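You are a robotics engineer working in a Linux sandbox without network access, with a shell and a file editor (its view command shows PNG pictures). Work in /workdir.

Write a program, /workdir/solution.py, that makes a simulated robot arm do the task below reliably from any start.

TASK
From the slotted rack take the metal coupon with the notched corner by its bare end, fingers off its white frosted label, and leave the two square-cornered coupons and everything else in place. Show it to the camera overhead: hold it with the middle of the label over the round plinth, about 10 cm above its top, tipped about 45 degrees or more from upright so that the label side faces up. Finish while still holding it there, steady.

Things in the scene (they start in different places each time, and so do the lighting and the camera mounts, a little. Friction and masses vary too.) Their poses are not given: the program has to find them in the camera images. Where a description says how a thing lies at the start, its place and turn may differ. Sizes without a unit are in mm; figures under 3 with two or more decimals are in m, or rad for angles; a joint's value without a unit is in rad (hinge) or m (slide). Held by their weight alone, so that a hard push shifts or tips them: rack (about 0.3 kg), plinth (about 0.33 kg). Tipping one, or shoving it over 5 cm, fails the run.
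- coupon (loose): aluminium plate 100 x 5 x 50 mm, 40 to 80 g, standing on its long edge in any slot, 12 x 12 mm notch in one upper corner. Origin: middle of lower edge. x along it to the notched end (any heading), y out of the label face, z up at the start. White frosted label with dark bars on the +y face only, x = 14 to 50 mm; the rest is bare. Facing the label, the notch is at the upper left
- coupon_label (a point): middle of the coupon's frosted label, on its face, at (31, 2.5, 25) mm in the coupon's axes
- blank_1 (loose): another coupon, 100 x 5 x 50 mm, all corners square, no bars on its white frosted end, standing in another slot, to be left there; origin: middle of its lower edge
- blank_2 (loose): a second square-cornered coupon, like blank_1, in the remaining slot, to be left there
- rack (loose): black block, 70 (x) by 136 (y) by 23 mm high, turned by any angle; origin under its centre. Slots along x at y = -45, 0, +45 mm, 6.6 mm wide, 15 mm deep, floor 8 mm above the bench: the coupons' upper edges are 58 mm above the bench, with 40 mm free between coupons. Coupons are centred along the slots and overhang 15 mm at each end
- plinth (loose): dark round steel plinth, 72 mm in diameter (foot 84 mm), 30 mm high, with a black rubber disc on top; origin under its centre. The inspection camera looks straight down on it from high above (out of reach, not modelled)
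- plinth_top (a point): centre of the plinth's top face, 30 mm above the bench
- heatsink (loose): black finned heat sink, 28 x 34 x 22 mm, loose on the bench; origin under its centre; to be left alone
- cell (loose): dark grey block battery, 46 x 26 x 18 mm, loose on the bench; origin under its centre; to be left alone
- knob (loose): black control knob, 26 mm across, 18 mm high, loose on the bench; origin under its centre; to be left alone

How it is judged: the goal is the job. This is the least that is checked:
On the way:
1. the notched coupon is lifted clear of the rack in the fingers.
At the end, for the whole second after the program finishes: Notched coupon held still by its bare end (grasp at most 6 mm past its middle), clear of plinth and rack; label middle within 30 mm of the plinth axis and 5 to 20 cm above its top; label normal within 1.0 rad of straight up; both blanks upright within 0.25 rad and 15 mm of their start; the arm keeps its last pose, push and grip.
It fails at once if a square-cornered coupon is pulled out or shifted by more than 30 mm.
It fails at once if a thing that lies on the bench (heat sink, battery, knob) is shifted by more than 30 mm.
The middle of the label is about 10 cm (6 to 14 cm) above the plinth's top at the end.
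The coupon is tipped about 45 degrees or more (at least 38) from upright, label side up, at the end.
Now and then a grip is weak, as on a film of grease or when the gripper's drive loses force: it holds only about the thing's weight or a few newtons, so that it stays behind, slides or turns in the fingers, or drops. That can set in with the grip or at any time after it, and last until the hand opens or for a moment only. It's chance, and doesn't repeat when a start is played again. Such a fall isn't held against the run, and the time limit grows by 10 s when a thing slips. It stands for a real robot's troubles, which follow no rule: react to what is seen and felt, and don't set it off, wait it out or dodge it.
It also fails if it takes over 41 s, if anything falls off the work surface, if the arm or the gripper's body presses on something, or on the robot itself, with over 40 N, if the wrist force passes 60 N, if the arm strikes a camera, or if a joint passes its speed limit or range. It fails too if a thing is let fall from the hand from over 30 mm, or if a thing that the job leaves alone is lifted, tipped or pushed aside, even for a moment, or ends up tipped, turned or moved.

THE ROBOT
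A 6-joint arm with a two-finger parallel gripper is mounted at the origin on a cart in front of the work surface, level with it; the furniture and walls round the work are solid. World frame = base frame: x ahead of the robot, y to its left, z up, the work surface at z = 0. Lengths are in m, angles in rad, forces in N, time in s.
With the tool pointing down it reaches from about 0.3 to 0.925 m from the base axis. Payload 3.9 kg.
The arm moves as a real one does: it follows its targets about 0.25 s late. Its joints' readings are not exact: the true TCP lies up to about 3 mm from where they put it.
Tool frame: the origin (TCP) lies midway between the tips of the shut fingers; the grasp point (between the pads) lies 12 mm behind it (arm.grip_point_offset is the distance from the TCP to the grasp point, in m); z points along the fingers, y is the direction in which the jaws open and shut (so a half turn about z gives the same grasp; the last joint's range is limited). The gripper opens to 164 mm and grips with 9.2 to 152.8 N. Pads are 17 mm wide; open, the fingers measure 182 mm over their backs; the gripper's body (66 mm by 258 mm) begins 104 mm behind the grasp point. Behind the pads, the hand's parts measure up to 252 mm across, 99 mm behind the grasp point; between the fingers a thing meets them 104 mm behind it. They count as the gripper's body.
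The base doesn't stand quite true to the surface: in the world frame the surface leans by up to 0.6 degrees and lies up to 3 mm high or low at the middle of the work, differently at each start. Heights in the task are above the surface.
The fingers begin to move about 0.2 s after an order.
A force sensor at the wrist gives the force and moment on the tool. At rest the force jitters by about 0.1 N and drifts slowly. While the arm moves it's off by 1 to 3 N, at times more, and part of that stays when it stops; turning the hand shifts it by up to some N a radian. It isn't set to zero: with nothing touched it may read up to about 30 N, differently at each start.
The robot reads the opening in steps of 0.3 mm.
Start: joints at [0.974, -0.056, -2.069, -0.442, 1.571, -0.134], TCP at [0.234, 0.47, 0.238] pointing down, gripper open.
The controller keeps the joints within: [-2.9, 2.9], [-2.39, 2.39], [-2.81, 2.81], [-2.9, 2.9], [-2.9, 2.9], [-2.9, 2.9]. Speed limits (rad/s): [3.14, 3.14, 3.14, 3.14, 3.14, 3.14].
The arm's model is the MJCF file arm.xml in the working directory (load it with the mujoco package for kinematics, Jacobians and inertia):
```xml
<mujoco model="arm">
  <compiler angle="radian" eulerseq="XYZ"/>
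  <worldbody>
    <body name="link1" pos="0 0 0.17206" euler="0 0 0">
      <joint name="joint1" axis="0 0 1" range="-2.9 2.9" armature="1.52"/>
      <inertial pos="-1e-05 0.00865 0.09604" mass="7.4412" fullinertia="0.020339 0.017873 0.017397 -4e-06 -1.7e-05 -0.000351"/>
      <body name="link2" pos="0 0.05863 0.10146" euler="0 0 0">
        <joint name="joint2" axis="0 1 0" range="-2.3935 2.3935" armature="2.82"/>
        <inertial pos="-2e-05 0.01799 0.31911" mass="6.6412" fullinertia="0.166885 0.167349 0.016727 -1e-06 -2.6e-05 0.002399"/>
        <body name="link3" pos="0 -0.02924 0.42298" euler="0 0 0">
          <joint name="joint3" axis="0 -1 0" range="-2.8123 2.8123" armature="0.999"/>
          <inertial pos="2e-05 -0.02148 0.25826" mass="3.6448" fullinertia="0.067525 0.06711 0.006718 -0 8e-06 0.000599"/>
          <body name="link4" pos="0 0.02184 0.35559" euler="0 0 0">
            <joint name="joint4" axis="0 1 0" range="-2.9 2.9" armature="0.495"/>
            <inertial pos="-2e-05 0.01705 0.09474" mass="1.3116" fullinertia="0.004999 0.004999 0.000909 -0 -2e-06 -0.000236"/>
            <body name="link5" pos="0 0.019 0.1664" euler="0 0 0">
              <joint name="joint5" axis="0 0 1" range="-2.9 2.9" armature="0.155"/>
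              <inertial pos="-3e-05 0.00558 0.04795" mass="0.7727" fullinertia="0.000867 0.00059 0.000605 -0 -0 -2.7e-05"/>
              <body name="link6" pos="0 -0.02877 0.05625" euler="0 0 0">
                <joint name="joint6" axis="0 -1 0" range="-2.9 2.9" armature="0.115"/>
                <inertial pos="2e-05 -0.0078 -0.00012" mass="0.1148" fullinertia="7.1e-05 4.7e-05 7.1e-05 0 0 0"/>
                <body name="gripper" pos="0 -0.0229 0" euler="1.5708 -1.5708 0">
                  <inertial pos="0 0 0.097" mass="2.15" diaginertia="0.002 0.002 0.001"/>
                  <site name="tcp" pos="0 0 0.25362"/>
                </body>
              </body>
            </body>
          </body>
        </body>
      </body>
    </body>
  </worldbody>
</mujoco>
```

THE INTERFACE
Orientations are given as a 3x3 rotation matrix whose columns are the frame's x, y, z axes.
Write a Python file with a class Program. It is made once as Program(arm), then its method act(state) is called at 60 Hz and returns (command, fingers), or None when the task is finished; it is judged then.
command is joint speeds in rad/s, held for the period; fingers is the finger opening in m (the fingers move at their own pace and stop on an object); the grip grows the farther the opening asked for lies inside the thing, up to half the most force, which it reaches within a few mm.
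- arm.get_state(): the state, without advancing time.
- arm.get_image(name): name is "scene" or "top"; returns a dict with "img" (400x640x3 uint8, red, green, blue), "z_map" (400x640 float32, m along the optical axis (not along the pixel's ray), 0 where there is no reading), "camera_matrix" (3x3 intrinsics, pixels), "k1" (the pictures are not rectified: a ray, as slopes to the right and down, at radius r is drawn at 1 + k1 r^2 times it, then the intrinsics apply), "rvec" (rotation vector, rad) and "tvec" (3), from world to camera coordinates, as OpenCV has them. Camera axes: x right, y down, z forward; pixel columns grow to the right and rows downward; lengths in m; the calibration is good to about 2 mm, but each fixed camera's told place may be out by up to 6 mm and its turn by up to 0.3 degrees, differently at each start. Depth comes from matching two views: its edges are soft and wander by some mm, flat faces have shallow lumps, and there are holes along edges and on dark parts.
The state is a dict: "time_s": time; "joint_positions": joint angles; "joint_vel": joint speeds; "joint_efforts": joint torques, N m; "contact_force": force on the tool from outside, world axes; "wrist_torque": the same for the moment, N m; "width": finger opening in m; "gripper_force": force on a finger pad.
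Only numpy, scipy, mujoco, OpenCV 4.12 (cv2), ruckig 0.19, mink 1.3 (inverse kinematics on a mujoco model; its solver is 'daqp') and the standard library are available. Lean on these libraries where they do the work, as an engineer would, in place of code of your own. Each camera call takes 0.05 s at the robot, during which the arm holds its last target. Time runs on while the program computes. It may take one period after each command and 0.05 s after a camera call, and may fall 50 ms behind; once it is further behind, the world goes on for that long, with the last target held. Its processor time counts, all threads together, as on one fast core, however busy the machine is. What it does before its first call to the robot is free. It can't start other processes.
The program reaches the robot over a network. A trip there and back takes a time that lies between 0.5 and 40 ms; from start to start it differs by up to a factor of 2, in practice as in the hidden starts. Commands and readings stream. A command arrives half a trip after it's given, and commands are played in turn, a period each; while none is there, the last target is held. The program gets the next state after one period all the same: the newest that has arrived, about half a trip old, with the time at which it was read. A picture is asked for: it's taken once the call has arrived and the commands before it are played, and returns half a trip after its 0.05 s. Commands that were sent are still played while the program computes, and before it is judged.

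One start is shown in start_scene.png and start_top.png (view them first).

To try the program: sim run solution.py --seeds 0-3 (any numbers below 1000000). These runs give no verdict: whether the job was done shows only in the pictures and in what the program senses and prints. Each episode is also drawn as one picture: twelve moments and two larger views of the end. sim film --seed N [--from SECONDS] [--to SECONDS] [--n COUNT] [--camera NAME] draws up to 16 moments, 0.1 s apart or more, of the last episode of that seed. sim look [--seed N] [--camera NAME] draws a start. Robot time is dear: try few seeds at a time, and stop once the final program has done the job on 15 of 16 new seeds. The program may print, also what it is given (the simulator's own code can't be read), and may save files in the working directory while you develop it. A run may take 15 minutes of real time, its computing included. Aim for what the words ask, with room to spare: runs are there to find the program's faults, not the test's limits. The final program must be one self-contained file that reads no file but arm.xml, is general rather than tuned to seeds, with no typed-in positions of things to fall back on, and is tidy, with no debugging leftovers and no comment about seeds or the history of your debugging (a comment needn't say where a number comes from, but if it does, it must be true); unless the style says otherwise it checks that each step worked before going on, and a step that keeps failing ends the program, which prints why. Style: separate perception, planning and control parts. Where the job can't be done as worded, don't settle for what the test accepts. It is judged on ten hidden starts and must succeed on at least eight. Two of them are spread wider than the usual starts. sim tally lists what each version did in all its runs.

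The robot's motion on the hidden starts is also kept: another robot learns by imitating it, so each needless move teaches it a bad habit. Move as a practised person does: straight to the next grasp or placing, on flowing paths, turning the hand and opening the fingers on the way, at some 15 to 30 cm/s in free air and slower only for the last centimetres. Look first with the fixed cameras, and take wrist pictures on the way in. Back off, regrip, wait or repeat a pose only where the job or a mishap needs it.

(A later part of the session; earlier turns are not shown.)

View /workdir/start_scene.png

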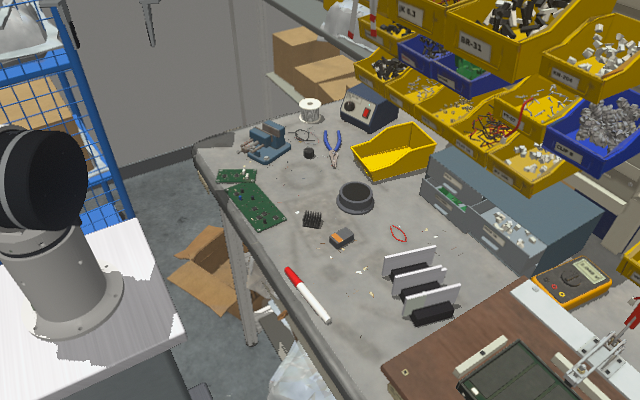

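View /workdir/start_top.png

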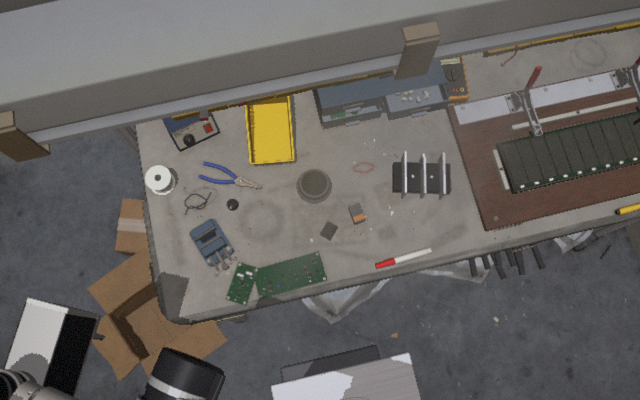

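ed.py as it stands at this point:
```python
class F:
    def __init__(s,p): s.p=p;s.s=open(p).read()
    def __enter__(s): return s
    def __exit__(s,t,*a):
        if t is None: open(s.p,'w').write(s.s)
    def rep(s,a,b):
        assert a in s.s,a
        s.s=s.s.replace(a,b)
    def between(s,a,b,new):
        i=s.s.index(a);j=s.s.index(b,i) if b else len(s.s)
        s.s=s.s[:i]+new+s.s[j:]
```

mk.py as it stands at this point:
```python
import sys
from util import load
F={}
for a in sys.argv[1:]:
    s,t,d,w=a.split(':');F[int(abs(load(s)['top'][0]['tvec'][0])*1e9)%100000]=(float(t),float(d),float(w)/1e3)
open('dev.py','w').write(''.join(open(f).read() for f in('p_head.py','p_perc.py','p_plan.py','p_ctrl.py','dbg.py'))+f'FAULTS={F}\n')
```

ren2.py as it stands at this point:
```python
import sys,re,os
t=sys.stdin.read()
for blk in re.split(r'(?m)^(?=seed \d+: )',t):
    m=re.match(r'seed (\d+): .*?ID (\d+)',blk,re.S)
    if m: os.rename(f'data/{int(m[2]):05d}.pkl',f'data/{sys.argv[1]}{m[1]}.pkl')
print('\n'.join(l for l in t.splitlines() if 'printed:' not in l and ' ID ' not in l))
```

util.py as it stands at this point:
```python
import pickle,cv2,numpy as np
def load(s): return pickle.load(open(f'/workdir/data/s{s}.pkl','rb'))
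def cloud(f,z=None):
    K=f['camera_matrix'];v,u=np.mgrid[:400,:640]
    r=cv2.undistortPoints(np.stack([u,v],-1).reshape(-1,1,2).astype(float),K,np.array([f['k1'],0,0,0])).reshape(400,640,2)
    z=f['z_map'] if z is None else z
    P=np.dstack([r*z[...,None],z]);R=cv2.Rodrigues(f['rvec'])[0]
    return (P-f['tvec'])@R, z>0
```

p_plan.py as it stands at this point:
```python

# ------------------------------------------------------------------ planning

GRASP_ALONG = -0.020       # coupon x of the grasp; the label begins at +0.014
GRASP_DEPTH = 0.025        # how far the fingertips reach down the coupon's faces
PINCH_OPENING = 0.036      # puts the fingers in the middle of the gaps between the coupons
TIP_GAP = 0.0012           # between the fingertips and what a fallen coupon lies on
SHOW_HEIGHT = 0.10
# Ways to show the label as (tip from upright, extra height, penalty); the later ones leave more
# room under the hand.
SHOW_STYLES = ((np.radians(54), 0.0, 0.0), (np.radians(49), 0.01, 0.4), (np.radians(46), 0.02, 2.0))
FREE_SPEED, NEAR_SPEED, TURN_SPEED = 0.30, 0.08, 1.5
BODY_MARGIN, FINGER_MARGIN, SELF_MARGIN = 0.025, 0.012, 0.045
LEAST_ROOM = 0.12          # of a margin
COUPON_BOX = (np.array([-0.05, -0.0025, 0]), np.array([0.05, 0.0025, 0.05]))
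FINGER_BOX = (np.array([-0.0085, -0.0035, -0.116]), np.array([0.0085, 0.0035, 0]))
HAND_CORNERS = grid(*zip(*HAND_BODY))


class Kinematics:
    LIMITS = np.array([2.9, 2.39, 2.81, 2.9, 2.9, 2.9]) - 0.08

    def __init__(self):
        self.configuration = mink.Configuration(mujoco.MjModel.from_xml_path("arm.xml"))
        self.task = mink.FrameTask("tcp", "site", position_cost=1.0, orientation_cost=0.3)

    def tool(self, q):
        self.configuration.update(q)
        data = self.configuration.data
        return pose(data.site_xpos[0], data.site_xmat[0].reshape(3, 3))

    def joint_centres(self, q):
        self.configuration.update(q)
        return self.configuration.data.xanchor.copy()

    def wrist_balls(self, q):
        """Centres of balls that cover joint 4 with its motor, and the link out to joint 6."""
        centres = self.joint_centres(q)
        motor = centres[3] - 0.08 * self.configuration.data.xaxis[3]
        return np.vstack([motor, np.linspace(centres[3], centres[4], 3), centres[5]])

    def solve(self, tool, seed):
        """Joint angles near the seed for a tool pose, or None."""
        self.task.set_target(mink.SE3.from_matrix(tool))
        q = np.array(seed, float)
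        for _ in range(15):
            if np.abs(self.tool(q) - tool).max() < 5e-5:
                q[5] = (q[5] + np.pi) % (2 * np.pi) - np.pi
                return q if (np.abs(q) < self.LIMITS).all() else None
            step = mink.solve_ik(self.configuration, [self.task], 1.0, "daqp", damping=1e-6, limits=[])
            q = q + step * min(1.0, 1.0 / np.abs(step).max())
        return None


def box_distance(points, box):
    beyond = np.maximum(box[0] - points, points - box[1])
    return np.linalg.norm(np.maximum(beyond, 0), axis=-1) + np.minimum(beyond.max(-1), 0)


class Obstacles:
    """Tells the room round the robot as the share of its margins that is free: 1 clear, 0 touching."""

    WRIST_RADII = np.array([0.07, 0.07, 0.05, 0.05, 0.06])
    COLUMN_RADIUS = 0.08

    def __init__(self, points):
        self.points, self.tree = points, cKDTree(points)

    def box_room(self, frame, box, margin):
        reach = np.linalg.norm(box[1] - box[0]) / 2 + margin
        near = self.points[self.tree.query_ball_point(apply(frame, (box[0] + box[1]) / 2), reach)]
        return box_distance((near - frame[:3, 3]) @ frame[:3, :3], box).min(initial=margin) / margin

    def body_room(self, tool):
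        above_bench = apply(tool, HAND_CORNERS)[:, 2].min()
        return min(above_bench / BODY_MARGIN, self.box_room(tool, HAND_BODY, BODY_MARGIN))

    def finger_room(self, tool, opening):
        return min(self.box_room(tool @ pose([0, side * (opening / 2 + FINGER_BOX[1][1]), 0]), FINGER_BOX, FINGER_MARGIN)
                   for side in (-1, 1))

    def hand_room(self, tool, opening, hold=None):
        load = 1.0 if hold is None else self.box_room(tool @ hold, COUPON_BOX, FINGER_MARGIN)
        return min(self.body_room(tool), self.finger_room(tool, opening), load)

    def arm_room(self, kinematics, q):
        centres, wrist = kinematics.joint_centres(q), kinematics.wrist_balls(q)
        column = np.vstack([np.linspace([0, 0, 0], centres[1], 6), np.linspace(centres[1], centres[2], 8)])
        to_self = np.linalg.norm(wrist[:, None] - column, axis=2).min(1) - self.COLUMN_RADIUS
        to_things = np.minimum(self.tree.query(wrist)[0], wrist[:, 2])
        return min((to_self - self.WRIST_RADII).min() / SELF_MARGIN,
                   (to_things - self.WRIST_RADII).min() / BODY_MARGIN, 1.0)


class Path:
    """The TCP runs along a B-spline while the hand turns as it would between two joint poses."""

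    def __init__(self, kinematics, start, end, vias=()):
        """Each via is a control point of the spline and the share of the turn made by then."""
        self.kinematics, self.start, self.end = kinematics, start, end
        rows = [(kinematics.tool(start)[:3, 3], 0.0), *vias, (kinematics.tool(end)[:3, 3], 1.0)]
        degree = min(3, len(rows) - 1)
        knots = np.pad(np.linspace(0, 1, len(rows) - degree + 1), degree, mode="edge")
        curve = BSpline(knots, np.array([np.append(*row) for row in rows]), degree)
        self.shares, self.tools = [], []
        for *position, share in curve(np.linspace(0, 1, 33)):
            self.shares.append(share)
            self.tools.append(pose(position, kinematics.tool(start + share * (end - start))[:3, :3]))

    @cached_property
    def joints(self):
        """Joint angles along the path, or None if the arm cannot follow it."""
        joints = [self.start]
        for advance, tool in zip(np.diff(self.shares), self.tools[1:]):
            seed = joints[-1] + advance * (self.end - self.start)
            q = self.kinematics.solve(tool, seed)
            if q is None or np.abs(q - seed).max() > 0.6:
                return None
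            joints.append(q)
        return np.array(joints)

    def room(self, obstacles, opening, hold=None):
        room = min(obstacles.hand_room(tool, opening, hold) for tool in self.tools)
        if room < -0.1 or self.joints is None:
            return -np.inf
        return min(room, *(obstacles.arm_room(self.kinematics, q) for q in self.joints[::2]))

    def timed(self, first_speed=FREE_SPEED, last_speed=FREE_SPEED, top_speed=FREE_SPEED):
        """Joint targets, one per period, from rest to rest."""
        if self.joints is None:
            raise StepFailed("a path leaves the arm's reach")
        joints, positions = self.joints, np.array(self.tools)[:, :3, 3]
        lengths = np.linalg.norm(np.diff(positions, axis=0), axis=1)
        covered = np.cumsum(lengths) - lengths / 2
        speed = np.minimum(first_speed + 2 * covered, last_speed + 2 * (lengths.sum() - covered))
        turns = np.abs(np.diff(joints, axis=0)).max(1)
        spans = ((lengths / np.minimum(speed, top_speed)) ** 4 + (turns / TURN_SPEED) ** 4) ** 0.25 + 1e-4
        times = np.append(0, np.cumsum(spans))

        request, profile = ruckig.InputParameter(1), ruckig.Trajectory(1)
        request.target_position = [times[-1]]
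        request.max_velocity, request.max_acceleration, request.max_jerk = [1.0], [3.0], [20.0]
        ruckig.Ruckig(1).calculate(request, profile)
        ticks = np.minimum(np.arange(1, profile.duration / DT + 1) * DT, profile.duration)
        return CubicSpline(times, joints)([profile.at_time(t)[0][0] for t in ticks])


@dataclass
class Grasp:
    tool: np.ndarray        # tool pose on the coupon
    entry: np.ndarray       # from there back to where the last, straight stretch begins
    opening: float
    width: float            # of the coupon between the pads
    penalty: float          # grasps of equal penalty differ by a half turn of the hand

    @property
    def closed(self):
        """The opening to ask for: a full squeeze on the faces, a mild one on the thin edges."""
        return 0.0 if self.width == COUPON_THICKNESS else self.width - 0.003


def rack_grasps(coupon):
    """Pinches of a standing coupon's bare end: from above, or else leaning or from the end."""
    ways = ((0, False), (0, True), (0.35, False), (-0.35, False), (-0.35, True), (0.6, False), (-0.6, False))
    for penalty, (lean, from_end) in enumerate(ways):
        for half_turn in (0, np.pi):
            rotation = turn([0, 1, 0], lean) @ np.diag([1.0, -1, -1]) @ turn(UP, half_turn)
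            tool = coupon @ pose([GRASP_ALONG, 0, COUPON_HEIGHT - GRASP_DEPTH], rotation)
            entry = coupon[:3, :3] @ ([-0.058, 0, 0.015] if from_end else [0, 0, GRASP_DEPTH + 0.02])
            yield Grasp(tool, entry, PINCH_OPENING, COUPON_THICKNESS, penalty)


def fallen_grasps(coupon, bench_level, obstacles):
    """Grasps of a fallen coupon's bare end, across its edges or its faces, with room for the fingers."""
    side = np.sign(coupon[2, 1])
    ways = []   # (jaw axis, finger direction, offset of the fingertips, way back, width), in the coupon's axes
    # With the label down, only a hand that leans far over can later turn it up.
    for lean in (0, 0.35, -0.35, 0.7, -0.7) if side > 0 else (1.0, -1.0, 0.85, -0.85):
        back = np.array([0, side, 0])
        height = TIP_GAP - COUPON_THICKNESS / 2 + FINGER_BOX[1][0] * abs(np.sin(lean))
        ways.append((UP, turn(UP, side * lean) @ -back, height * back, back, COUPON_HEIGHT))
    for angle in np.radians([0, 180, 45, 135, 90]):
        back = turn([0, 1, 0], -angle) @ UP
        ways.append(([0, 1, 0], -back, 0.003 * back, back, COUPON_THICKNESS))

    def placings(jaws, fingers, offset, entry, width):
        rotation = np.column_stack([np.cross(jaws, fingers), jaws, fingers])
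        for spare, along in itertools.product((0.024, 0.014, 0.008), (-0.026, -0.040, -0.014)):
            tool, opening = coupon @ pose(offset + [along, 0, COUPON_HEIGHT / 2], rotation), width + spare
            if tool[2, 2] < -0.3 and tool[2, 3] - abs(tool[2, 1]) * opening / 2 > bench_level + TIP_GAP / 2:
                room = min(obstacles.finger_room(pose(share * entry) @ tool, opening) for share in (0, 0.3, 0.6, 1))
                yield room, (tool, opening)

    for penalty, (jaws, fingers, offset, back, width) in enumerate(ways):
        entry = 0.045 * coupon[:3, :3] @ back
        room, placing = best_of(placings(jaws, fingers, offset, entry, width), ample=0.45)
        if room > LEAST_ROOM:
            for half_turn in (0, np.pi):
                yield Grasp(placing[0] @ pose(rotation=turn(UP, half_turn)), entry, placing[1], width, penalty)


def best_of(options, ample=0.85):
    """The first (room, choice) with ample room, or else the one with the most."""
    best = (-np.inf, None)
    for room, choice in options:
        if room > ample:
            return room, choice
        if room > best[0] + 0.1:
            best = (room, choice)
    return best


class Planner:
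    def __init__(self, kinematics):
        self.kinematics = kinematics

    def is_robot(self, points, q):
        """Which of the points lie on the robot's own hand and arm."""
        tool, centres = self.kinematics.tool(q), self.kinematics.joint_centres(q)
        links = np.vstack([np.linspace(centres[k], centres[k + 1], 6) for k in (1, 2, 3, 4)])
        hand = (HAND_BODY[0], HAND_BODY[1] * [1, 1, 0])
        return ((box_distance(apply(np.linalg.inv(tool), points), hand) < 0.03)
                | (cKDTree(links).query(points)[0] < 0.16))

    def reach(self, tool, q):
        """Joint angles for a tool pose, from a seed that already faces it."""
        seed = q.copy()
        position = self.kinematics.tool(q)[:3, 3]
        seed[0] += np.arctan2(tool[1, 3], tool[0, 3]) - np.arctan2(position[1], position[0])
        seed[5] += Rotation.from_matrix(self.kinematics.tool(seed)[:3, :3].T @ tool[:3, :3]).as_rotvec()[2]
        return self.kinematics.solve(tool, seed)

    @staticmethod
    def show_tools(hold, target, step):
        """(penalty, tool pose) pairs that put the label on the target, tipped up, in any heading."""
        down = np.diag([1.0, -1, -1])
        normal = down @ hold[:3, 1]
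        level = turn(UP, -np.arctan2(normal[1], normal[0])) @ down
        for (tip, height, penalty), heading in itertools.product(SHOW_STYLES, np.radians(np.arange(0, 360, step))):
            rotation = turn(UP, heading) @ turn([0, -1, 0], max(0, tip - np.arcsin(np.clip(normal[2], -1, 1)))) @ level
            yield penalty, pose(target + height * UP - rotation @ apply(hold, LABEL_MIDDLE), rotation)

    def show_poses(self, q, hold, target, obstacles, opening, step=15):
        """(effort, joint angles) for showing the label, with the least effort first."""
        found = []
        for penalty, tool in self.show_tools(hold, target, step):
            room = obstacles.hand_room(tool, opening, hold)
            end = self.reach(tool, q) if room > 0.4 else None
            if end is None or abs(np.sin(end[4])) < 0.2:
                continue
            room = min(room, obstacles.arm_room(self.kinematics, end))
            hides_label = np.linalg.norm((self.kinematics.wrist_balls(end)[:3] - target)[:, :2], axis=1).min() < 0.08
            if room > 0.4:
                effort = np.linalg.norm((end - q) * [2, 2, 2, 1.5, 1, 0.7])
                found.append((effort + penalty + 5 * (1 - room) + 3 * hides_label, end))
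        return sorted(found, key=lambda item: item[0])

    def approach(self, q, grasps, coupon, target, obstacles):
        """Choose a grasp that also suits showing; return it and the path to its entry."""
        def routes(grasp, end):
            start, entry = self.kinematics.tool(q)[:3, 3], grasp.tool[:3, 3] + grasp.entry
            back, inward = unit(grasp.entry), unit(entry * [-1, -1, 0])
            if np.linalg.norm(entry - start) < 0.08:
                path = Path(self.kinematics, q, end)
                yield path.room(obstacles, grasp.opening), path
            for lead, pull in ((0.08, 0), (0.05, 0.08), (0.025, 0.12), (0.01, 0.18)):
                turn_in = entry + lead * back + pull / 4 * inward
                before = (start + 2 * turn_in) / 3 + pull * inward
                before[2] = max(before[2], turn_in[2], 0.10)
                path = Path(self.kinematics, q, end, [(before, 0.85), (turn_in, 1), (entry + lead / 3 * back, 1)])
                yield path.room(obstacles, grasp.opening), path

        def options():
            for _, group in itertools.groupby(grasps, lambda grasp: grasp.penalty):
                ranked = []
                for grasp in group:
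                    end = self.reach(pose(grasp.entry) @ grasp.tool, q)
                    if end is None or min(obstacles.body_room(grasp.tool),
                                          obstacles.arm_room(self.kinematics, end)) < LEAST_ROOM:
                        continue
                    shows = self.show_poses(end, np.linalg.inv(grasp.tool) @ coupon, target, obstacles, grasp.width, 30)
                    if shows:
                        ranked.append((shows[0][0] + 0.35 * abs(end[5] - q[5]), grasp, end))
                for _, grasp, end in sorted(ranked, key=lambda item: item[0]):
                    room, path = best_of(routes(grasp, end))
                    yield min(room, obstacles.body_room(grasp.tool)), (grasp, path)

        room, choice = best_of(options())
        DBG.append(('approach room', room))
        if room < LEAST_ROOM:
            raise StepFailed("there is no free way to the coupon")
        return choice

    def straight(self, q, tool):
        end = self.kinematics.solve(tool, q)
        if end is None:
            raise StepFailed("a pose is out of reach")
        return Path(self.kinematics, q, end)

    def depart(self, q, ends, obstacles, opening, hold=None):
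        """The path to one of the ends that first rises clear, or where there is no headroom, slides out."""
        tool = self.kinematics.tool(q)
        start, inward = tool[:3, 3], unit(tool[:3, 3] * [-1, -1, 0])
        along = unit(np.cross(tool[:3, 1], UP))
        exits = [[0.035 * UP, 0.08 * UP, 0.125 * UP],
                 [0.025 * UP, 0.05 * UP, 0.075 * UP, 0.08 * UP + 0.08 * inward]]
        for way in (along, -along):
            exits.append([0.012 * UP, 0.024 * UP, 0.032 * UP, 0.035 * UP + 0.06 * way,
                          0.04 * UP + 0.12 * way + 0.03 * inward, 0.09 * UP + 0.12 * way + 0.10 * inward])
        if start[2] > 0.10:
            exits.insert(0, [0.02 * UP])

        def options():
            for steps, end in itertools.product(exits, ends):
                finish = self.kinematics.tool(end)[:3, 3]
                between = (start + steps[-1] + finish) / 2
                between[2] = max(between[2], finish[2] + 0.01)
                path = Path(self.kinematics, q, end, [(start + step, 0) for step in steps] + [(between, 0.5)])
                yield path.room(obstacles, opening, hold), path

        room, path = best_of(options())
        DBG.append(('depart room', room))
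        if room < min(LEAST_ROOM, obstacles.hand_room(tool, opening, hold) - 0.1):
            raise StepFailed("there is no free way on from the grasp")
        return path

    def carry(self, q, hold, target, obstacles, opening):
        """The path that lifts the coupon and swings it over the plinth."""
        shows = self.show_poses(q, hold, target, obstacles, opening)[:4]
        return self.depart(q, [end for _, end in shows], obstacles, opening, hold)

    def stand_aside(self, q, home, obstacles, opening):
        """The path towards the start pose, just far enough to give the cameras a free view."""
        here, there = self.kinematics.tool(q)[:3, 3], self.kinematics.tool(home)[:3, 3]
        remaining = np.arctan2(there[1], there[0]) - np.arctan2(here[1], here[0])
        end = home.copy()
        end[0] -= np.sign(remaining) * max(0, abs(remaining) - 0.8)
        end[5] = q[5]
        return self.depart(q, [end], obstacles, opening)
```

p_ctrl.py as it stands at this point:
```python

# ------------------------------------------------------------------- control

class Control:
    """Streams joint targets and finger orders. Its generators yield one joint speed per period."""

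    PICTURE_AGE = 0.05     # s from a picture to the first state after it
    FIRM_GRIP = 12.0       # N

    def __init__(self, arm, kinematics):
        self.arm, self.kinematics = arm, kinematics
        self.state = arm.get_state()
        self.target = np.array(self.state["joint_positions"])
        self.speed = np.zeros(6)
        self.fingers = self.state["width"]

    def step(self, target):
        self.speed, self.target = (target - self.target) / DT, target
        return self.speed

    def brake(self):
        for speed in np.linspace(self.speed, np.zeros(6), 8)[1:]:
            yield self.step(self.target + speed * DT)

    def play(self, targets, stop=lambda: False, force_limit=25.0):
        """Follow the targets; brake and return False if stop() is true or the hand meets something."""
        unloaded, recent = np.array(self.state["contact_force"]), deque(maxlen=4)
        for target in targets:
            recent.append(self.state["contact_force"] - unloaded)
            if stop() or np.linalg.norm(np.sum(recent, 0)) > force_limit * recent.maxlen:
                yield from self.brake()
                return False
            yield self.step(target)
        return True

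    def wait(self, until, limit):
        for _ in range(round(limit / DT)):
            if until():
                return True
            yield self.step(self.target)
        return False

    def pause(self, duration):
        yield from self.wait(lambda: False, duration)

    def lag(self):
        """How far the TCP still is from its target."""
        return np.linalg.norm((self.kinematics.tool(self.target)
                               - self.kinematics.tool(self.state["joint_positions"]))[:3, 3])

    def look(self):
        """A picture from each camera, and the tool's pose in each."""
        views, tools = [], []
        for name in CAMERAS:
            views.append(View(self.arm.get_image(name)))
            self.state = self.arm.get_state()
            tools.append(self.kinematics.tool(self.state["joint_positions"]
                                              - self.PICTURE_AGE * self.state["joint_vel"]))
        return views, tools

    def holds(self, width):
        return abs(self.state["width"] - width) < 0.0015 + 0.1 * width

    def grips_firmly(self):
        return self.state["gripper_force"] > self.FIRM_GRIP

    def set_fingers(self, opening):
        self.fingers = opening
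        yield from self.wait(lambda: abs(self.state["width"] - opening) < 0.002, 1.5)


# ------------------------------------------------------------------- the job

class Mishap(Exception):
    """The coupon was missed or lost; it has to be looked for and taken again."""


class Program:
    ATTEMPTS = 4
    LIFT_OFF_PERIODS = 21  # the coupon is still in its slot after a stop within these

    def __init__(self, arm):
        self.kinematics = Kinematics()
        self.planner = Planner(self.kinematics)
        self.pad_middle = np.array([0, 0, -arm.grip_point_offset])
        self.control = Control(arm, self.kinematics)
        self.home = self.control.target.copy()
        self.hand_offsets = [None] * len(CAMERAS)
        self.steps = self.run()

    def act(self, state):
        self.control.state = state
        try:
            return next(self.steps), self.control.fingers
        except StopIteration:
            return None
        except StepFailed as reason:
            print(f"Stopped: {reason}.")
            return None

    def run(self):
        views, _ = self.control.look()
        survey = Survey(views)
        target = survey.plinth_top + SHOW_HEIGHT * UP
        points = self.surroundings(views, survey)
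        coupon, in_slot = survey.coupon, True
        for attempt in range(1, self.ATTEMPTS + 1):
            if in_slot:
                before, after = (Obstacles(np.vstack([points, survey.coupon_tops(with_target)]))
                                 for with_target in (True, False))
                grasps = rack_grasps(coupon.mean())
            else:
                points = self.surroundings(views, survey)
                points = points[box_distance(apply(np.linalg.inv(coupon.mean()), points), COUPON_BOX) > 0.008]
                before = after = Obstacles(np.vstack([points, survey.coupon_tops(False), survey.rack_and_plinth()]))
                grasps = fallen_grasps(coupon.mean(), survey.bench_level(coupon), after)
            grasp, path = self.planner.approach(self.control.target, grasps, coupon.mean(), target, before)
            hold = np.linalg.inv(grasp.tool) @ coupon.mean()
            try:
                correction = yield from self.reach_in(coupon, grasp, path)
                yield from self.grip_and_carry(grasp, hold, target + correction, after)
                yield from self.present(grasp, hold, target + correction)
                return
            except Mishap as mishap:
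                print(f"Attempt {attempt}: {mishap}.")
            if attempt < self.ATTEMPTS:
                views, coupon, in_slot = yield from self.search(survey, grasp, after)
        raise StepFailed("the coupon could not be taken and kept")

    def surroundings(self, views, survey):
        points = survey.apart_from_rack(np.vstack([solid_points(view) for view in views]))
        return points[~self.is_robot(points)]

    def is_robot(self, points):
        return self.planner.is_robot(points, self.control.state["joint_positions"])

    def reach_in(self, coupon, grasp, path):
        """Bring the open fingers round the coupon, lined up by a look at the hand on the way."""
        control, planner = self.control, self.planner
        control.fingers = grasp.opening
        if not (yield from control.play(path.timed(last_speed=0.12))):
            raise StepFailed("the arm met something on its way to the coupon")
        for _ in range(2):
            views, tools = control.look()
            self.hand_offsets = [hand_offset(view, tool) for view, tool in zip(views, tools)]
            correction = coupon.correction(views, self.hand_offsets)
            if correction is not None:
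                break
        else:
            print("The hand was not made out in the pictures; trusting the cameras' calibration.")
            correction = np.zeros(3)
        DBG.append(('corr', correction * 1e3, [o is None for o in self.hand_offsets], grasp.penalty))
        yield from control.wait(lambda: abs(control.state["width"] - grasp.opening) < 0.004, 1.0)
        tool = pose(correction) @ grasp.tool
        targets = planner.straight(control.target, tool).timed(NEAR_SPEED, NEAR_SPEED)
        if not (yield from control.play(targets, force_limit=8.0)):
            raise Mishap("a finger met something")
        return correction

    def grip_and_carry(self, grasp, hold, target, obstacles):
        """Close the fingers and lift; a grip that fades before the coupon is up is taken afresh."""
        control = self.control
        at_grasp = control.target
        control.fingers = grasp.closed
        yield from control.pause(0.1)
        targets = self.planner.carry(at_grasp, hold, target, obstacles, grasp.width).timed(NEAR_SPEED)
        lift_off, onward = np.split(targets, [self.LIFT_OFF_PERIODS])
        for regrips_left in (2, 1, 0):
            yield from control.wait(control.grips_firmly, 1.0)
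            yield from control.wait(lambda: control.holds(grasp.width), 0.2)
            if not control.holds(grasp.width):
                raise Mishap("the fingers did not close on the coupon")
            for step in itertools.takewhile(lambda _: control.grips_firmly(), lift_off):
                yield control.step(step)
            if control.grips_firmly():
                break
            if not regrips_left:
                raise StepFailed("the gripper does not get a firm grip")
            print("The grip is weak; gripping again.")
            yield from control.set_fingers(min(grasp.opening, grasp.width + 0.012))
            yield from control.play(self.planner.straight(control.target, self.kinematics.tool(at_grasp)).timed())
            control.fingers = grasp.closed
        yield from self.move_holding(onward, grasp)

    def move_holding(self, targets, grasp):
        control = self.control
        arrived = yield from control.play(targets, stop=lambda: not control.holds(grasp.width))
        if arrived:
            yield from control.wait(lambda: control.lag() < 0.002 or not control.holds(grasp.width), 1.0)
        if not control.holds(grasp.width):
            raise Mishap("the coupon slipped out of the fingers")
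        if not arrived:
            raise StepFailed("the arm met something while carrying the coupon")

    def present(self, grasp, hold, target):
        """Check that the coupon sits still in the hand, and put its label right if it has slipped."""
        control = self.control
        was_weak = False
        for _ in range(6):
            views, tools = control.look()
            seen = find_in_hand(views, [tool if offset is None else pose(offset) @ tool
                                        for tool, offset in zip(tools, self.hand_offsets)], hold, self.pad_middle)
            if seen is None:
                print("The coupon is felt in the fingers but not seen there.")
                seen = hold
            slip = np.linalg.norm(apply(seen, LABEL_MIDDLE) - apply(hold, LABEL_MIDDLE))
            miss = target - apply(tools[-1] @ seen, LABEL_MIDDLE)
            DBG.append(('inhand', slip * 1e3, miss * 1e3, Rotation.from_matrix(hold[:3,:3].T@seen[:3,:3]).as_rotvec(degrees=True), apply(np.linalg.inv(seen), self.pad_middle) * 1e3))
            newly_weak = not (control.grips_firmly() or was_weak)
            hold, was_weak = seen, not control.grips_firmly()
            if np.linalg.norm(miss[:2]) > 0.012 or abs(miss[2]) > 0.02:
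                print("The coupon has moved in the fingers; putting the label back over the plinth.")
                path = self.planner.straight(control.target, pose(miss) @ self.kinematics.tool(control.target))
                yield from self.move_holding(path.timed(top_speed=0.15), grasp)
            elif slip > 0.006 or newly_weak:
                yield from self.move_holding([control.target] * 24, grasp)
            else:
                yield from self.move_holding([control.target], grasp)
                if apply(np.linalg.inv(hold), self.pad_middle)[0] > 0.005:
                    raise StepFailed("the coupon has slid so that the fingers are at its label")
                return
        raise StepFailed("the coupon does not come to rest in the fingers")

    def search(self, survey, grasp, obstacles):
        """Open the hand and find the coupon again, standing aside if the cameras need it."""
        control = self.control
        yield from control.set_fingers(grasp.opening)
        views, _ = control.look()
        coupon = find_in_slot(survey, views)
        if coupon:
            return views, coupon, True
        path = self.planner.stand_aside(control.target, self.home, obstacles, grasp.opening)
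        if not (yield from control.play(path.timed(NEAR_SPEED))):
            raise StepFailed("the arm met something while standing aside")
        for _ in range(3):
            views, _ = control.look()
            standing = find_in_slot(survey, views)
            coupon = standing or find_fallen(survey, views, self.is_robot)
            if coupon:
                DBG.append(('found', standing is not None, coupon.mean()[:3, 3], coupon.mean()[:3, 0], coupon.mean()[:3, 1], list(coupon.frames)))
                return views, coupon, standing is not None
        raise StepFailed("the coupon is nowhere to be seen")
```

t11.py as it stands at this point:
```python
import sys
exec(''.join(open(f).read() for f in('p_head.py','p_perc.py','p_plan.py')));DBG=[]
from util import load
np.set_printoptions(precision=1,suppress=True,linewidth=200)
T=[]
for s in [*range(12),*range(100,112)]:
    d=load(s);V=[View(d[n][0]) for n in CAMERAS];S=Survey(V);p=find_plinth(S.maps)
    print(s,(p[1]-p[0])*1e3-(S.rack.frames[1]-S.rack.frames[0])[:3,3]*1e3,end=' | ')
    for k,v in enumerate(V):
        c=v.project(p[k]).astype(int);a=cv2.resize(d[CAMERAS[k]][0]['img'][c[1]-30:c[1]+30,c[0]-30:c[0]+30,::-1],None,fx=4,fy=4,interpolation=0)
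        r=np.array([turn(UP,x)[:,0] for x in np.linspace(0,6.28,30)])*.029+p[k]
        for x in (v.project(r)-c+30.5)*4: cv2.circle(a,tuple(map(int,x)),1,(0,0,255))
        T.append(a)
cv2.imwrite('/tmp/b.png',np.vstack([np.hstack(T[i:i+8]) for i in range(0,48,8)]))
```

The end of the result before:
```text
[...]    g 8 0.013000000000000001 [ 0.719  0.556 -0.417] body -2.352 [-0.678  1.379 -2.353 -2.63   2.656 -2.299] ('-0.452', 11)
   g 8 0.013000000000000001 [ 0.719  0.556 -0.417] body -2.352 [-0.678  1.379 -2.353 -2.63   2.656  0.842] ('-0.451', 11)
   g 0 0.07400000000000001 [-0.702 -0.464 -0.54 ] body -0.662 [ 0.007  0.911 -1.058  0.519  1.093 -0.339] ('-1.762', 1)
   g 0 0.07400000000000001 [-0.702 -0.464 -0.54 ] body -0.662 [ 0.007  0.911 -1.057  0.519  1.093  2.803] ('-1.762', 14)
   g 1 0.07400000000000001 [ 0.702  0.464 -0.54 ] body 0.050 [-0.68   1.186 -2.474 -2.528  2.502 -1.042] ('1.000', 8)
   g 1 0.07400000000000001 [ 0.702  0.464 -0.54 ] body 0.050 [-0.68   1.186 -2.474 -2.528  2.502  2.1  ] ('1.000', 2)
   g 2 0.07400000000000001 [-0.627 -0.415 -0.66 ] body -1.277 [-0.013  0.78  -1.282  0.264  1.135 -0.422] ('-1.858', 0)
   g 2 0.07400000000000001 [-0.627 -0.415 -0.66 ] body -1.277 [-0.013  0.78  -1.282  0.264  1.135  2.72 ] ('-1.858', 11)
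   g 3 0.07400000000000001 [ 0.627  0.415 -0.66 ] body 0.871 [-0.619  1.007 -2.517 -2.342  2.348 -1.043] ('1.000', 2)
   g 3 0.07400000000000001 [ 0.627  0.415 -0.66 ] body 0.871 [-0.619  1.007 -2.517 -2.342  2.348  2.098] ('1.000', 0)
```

```bash
cd /workdir; python - <<'E'
from ed import F
with F('p_plan.py') as f:
    f.between("\n    @property\n    def closed","\n\ndef rack_grasps","")
    f.rep("def approach(self, q, grasps, coupon, target, obstacles):","def approach(self, q, grasps, coupon, target, obstacles, least_room=LEAST_ROOM):")
    f.rep("obstacles.arm_room(self.kinematics, end)) < LEAST_ROOM:","obstacles.arm_room(self.kinematics, end)) < least_room:")
    f.rep('''        DBG.append(('approach room', room))
        if room < LEAST_ROOM:''','''        DBG.append(('approach room', room))
        if room < least_room:''')
with F('p_ctrl.py') as f:
    f.between("        points = self.surroundings(views, survey)\n        coupon","            hold = np","""        points = self.surroundings(views, survey)
        coupon, in_slot = survey.coupon, True
        for attempt in range(1, self.ATTEMPTS + 1):
            if in_slot:
                before = Obstacles(np.vstack([points, survey.coupon_tops(with_target=True)]))
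                after = Obstacles(np.vstack([points, survey.coupon_tops(with_target=False)]))
                grasps, least_room = rack_grasps(coupon.mean()), LEAST_ROOM
            else:
                seen = np.vstack([points, self.surroundings(views, survey)])
                seen = seen[box_distance(apply(np.linalg.inv(coupon.mean()), seen), COUPON_BOX) > 0.008]
                before = after = Obstacles(np.vstack([seen, survey.coupon_tops(with_target=False),
                                                      survey.rack_and_plinth()]))
                grasps, least_room = fallen_grasps(coupon.mean(), survey.bench_level(coupon), after), ROOM_IN_CLUTTER
            grasp, path = self.planner.approach(self.control.target, grasps, coupon.mean(), target, before, least_room)
""")
    f.rep('''    def set_fingers(''','''    def start_closing(self, width):
        """Order a full squeeze on the coupon's faces, but only a touch on its thin edges."""
        self.fingers = 0.0 if width == COUPON_THICKNESS else width - 0.001

    def tighten(self, width):
        """Wait for the fingers to arrive, then close them further until the grip is firm."""
        yield from self.wait(lambda: self.grips_firmly() or self.state["width"] < 0.98 * width, 1.0)
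        for _ in range(round((1.5 if self.fingers else 0.3) / DT)):
            if self.grips_firmly():
                return
            self.fingers = max(0.0, self.fingers - 0.004 * DT)
            yield self.step(self.target)

    def set_fingers(''')
    f.rep("control.fingers = grasp.closed","control.start_closing(grasp.width)")
    f.rep("            yield from control.wait(control.grips_firmly, 1.0)\n","            yield from control.tighten(grasp.width)\n")
    f.rep('self.state["width"] < 0.98 * width','self.state["width"] < width')
    f.rep("round((1.5 if self.fingers else 0.3) / DT)","round(1.2 / DT)")
with F('p_plan.py') as f:
    f.rep("LEAST_ROOM = 0.12          # of a margin\n","LEAST_ROOM, ROOM_IN_CLUTTER = 0.12, 0.6   # shares of a margin that must stay free\n")
E
python mk.py 9:1.3:0.5:9 8:2.0:0.5:9 0:1.4:0.5:9 10:1.7:0.5:9; sim run dev.py --seeds 0,8,9,10 | python ren2.py h | grep -v -e patch -e fit -e notch
```

```text
seed 0: ran (11.86 s, 0.68 s of it while the program computed)
  peaks (forces smoothed over 0.04 s; joint_speed as a share of its limit): {'wrist_N': 3.34, 'joint_speed': 0.32}
    Attempt 1: the coupon slipped out of the fingers.
    Stopped: there is no free way to the coupon.
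    approach room 1.0
    corr [-1.41  3.95 -2.49] [False, False] 0
    depart room 1.0
    fault (1.4, 0.5, 0.009)
    depart room 1.0
    marks [-0.38  0.6  -0.35  0.03]
    found False [0.55 0.   0.01] [-0.93 -0.36  0.  ] [-0. -0. -1.] [0, 1]
    approach room -inf
    end w 35.9 f 0.0 q [ 0.73 -0.07 -2.08 -0.45  1.53 -0.24]
seed 8: stopped at 14.80 s: the force at the wrist passed 60 N (14.8 s, 0.81 s of it while the program computed)
  peaks (forces smoothed over 0.04 s; joint_speed as a share of its limit): {'wrist_N': 65.56, 'joint_speed': 0.47}
    Attempt 1: the coupon slipped out of the fingers.
seed 9: ran (18.17 s, 1.16 s of it while the program computed)
  peaks (forces smoothed over 0.04 s; joint_speed as a share of its limit): {'wrist_N': 5.51, 'joint_speed': 0.4}
    Attempt 1: the coupon slipped out of the fingers.
    approach room 1.0
    corr [-1.56  1.03  0.73] [False, False] 0
    depart room 1.0
    fault (1.3, 0.5, 0.009)
    depart room 1.0
    marks [ 1.65  0.45 -0.36  0.02]
    found False [ 0.52 -0.16  0.  ] [-0.49 -0.87  0.  ] [0. 0. 1.] [0, 1]
    approach room 1.0
    corr [-2.7   0.73  0.76] [False, False] 0
    depart room 0.3933070381863376
    0.5297532209839608
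    inhand 2.915475947422675 [ 0.65 -3.34  0.39] [0. 0. 0.] [-12.5  10.2  22.5]
    end w 49.3 f 18.6 q [-0.22  0.01 -2.4  -0.84  1.57  2.04]
seed 10: stopped at 20.38 s: the arm or the gripper's body pressed on something with over 40 N (gripper body/arm wrist3 on small_vice_c1) (20.38 s, 1.3 s of it while the program computed)
  peaks (forces smoothed over 0.04 s; joint_speed as a share of its limit): {'wrist_N': 50.18, 'joint_speed': 0.47}
    Attempt 1: the coupon slipped out of the fingers.
    The grip is weak; gripping again.
seed 0 drawn, picture: /workdir/pics/film_75_0.png
seed 8 drawn, picture: /workdir/pics/film_75_8.png
seed 9 drawn, picture: /workdir/pics/film_75_9.png
seed 10 drawn, picture: /workdir/pics/film_75_10.png
4 run
```

View /workdir/pics/film_75_10.png

View /workdir/pics/film_75_8.png

```bash
cd /workdir; cat > t13.py <<'E'
import sys
exec(''.join(open(f).read() for f in('p_head.py','p_perc.py','p_plan.py')));DBG=[]
from util import load
T=[]
for s in(10,6,0):
  d=load(s);V=[View(d[n][0]) for n in CAMERAS]
  for P in(np.vstack([v.cloud()[0] for v in V]),np.vstack([solid_points(v) for v in V])):
    P=P[((P>[.36,.12,.01])&(P<[.6,.32,.15])).all(1)];P=P[np.argsort(P[:,2])];im=np.zeros((400,480,3),'u1')
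    for p,c in zip(P,cv2.applyColorMap(np.clip(P[:,2]/.1*255,0,255).astype('u1'),cv2.COLORMAP_JET)[:,0]): cv2.circle(im,(int((p[0]-.36)*2e3),int((.32-p[1])*2e3)),3,c.tolist(),-1)
    print(s,len(P),P[:,2].max());T.append(im)
cv2.imwrite('/tmp/b.png',np.hstack([np.vstack(T[i:i+2]) for i in(0,2,4)]))
E
python t13.py
```

View /tmp/b.png

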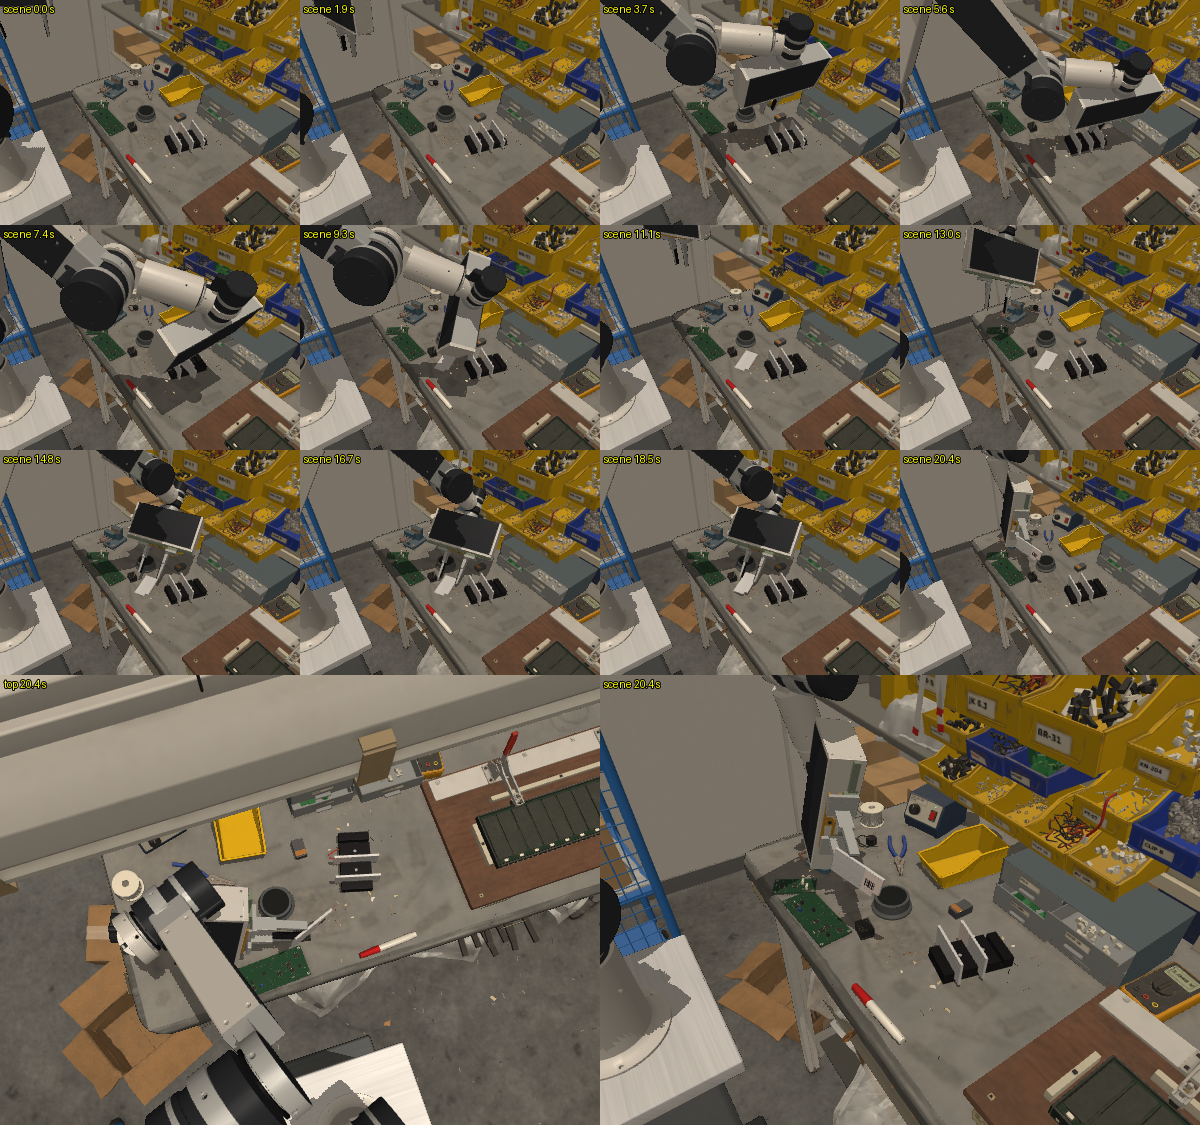

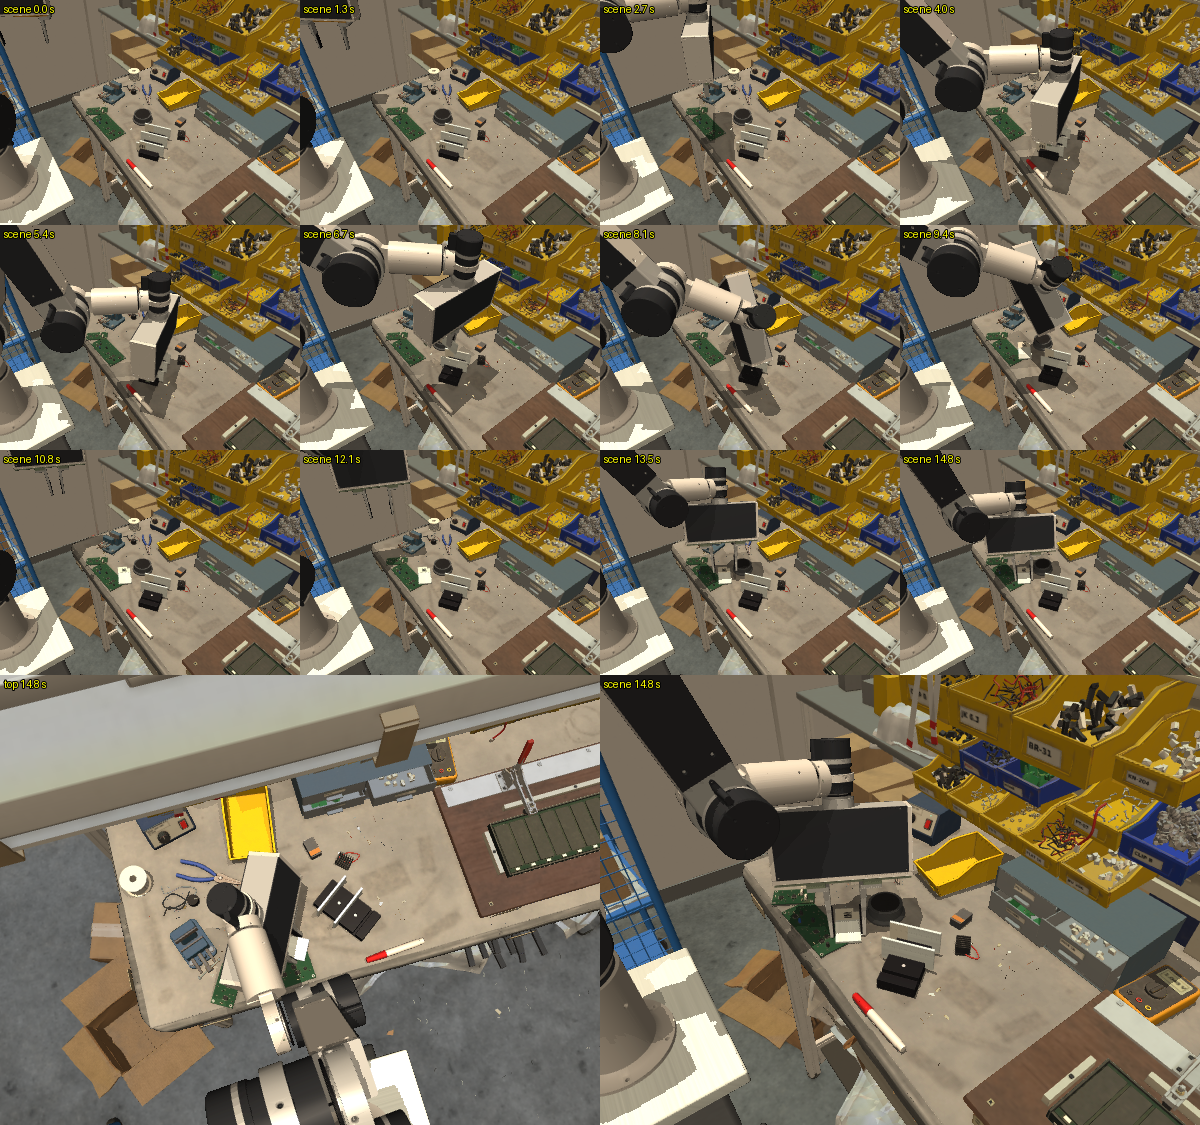

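```text
10 3813 0.08163878292764792
10 154 0.07883357777194777
6 4815 0.08348908949476774
6 171 0.07963754234180036
0 7480 0.08380922618093001
0 241 0.0808591654369299
```

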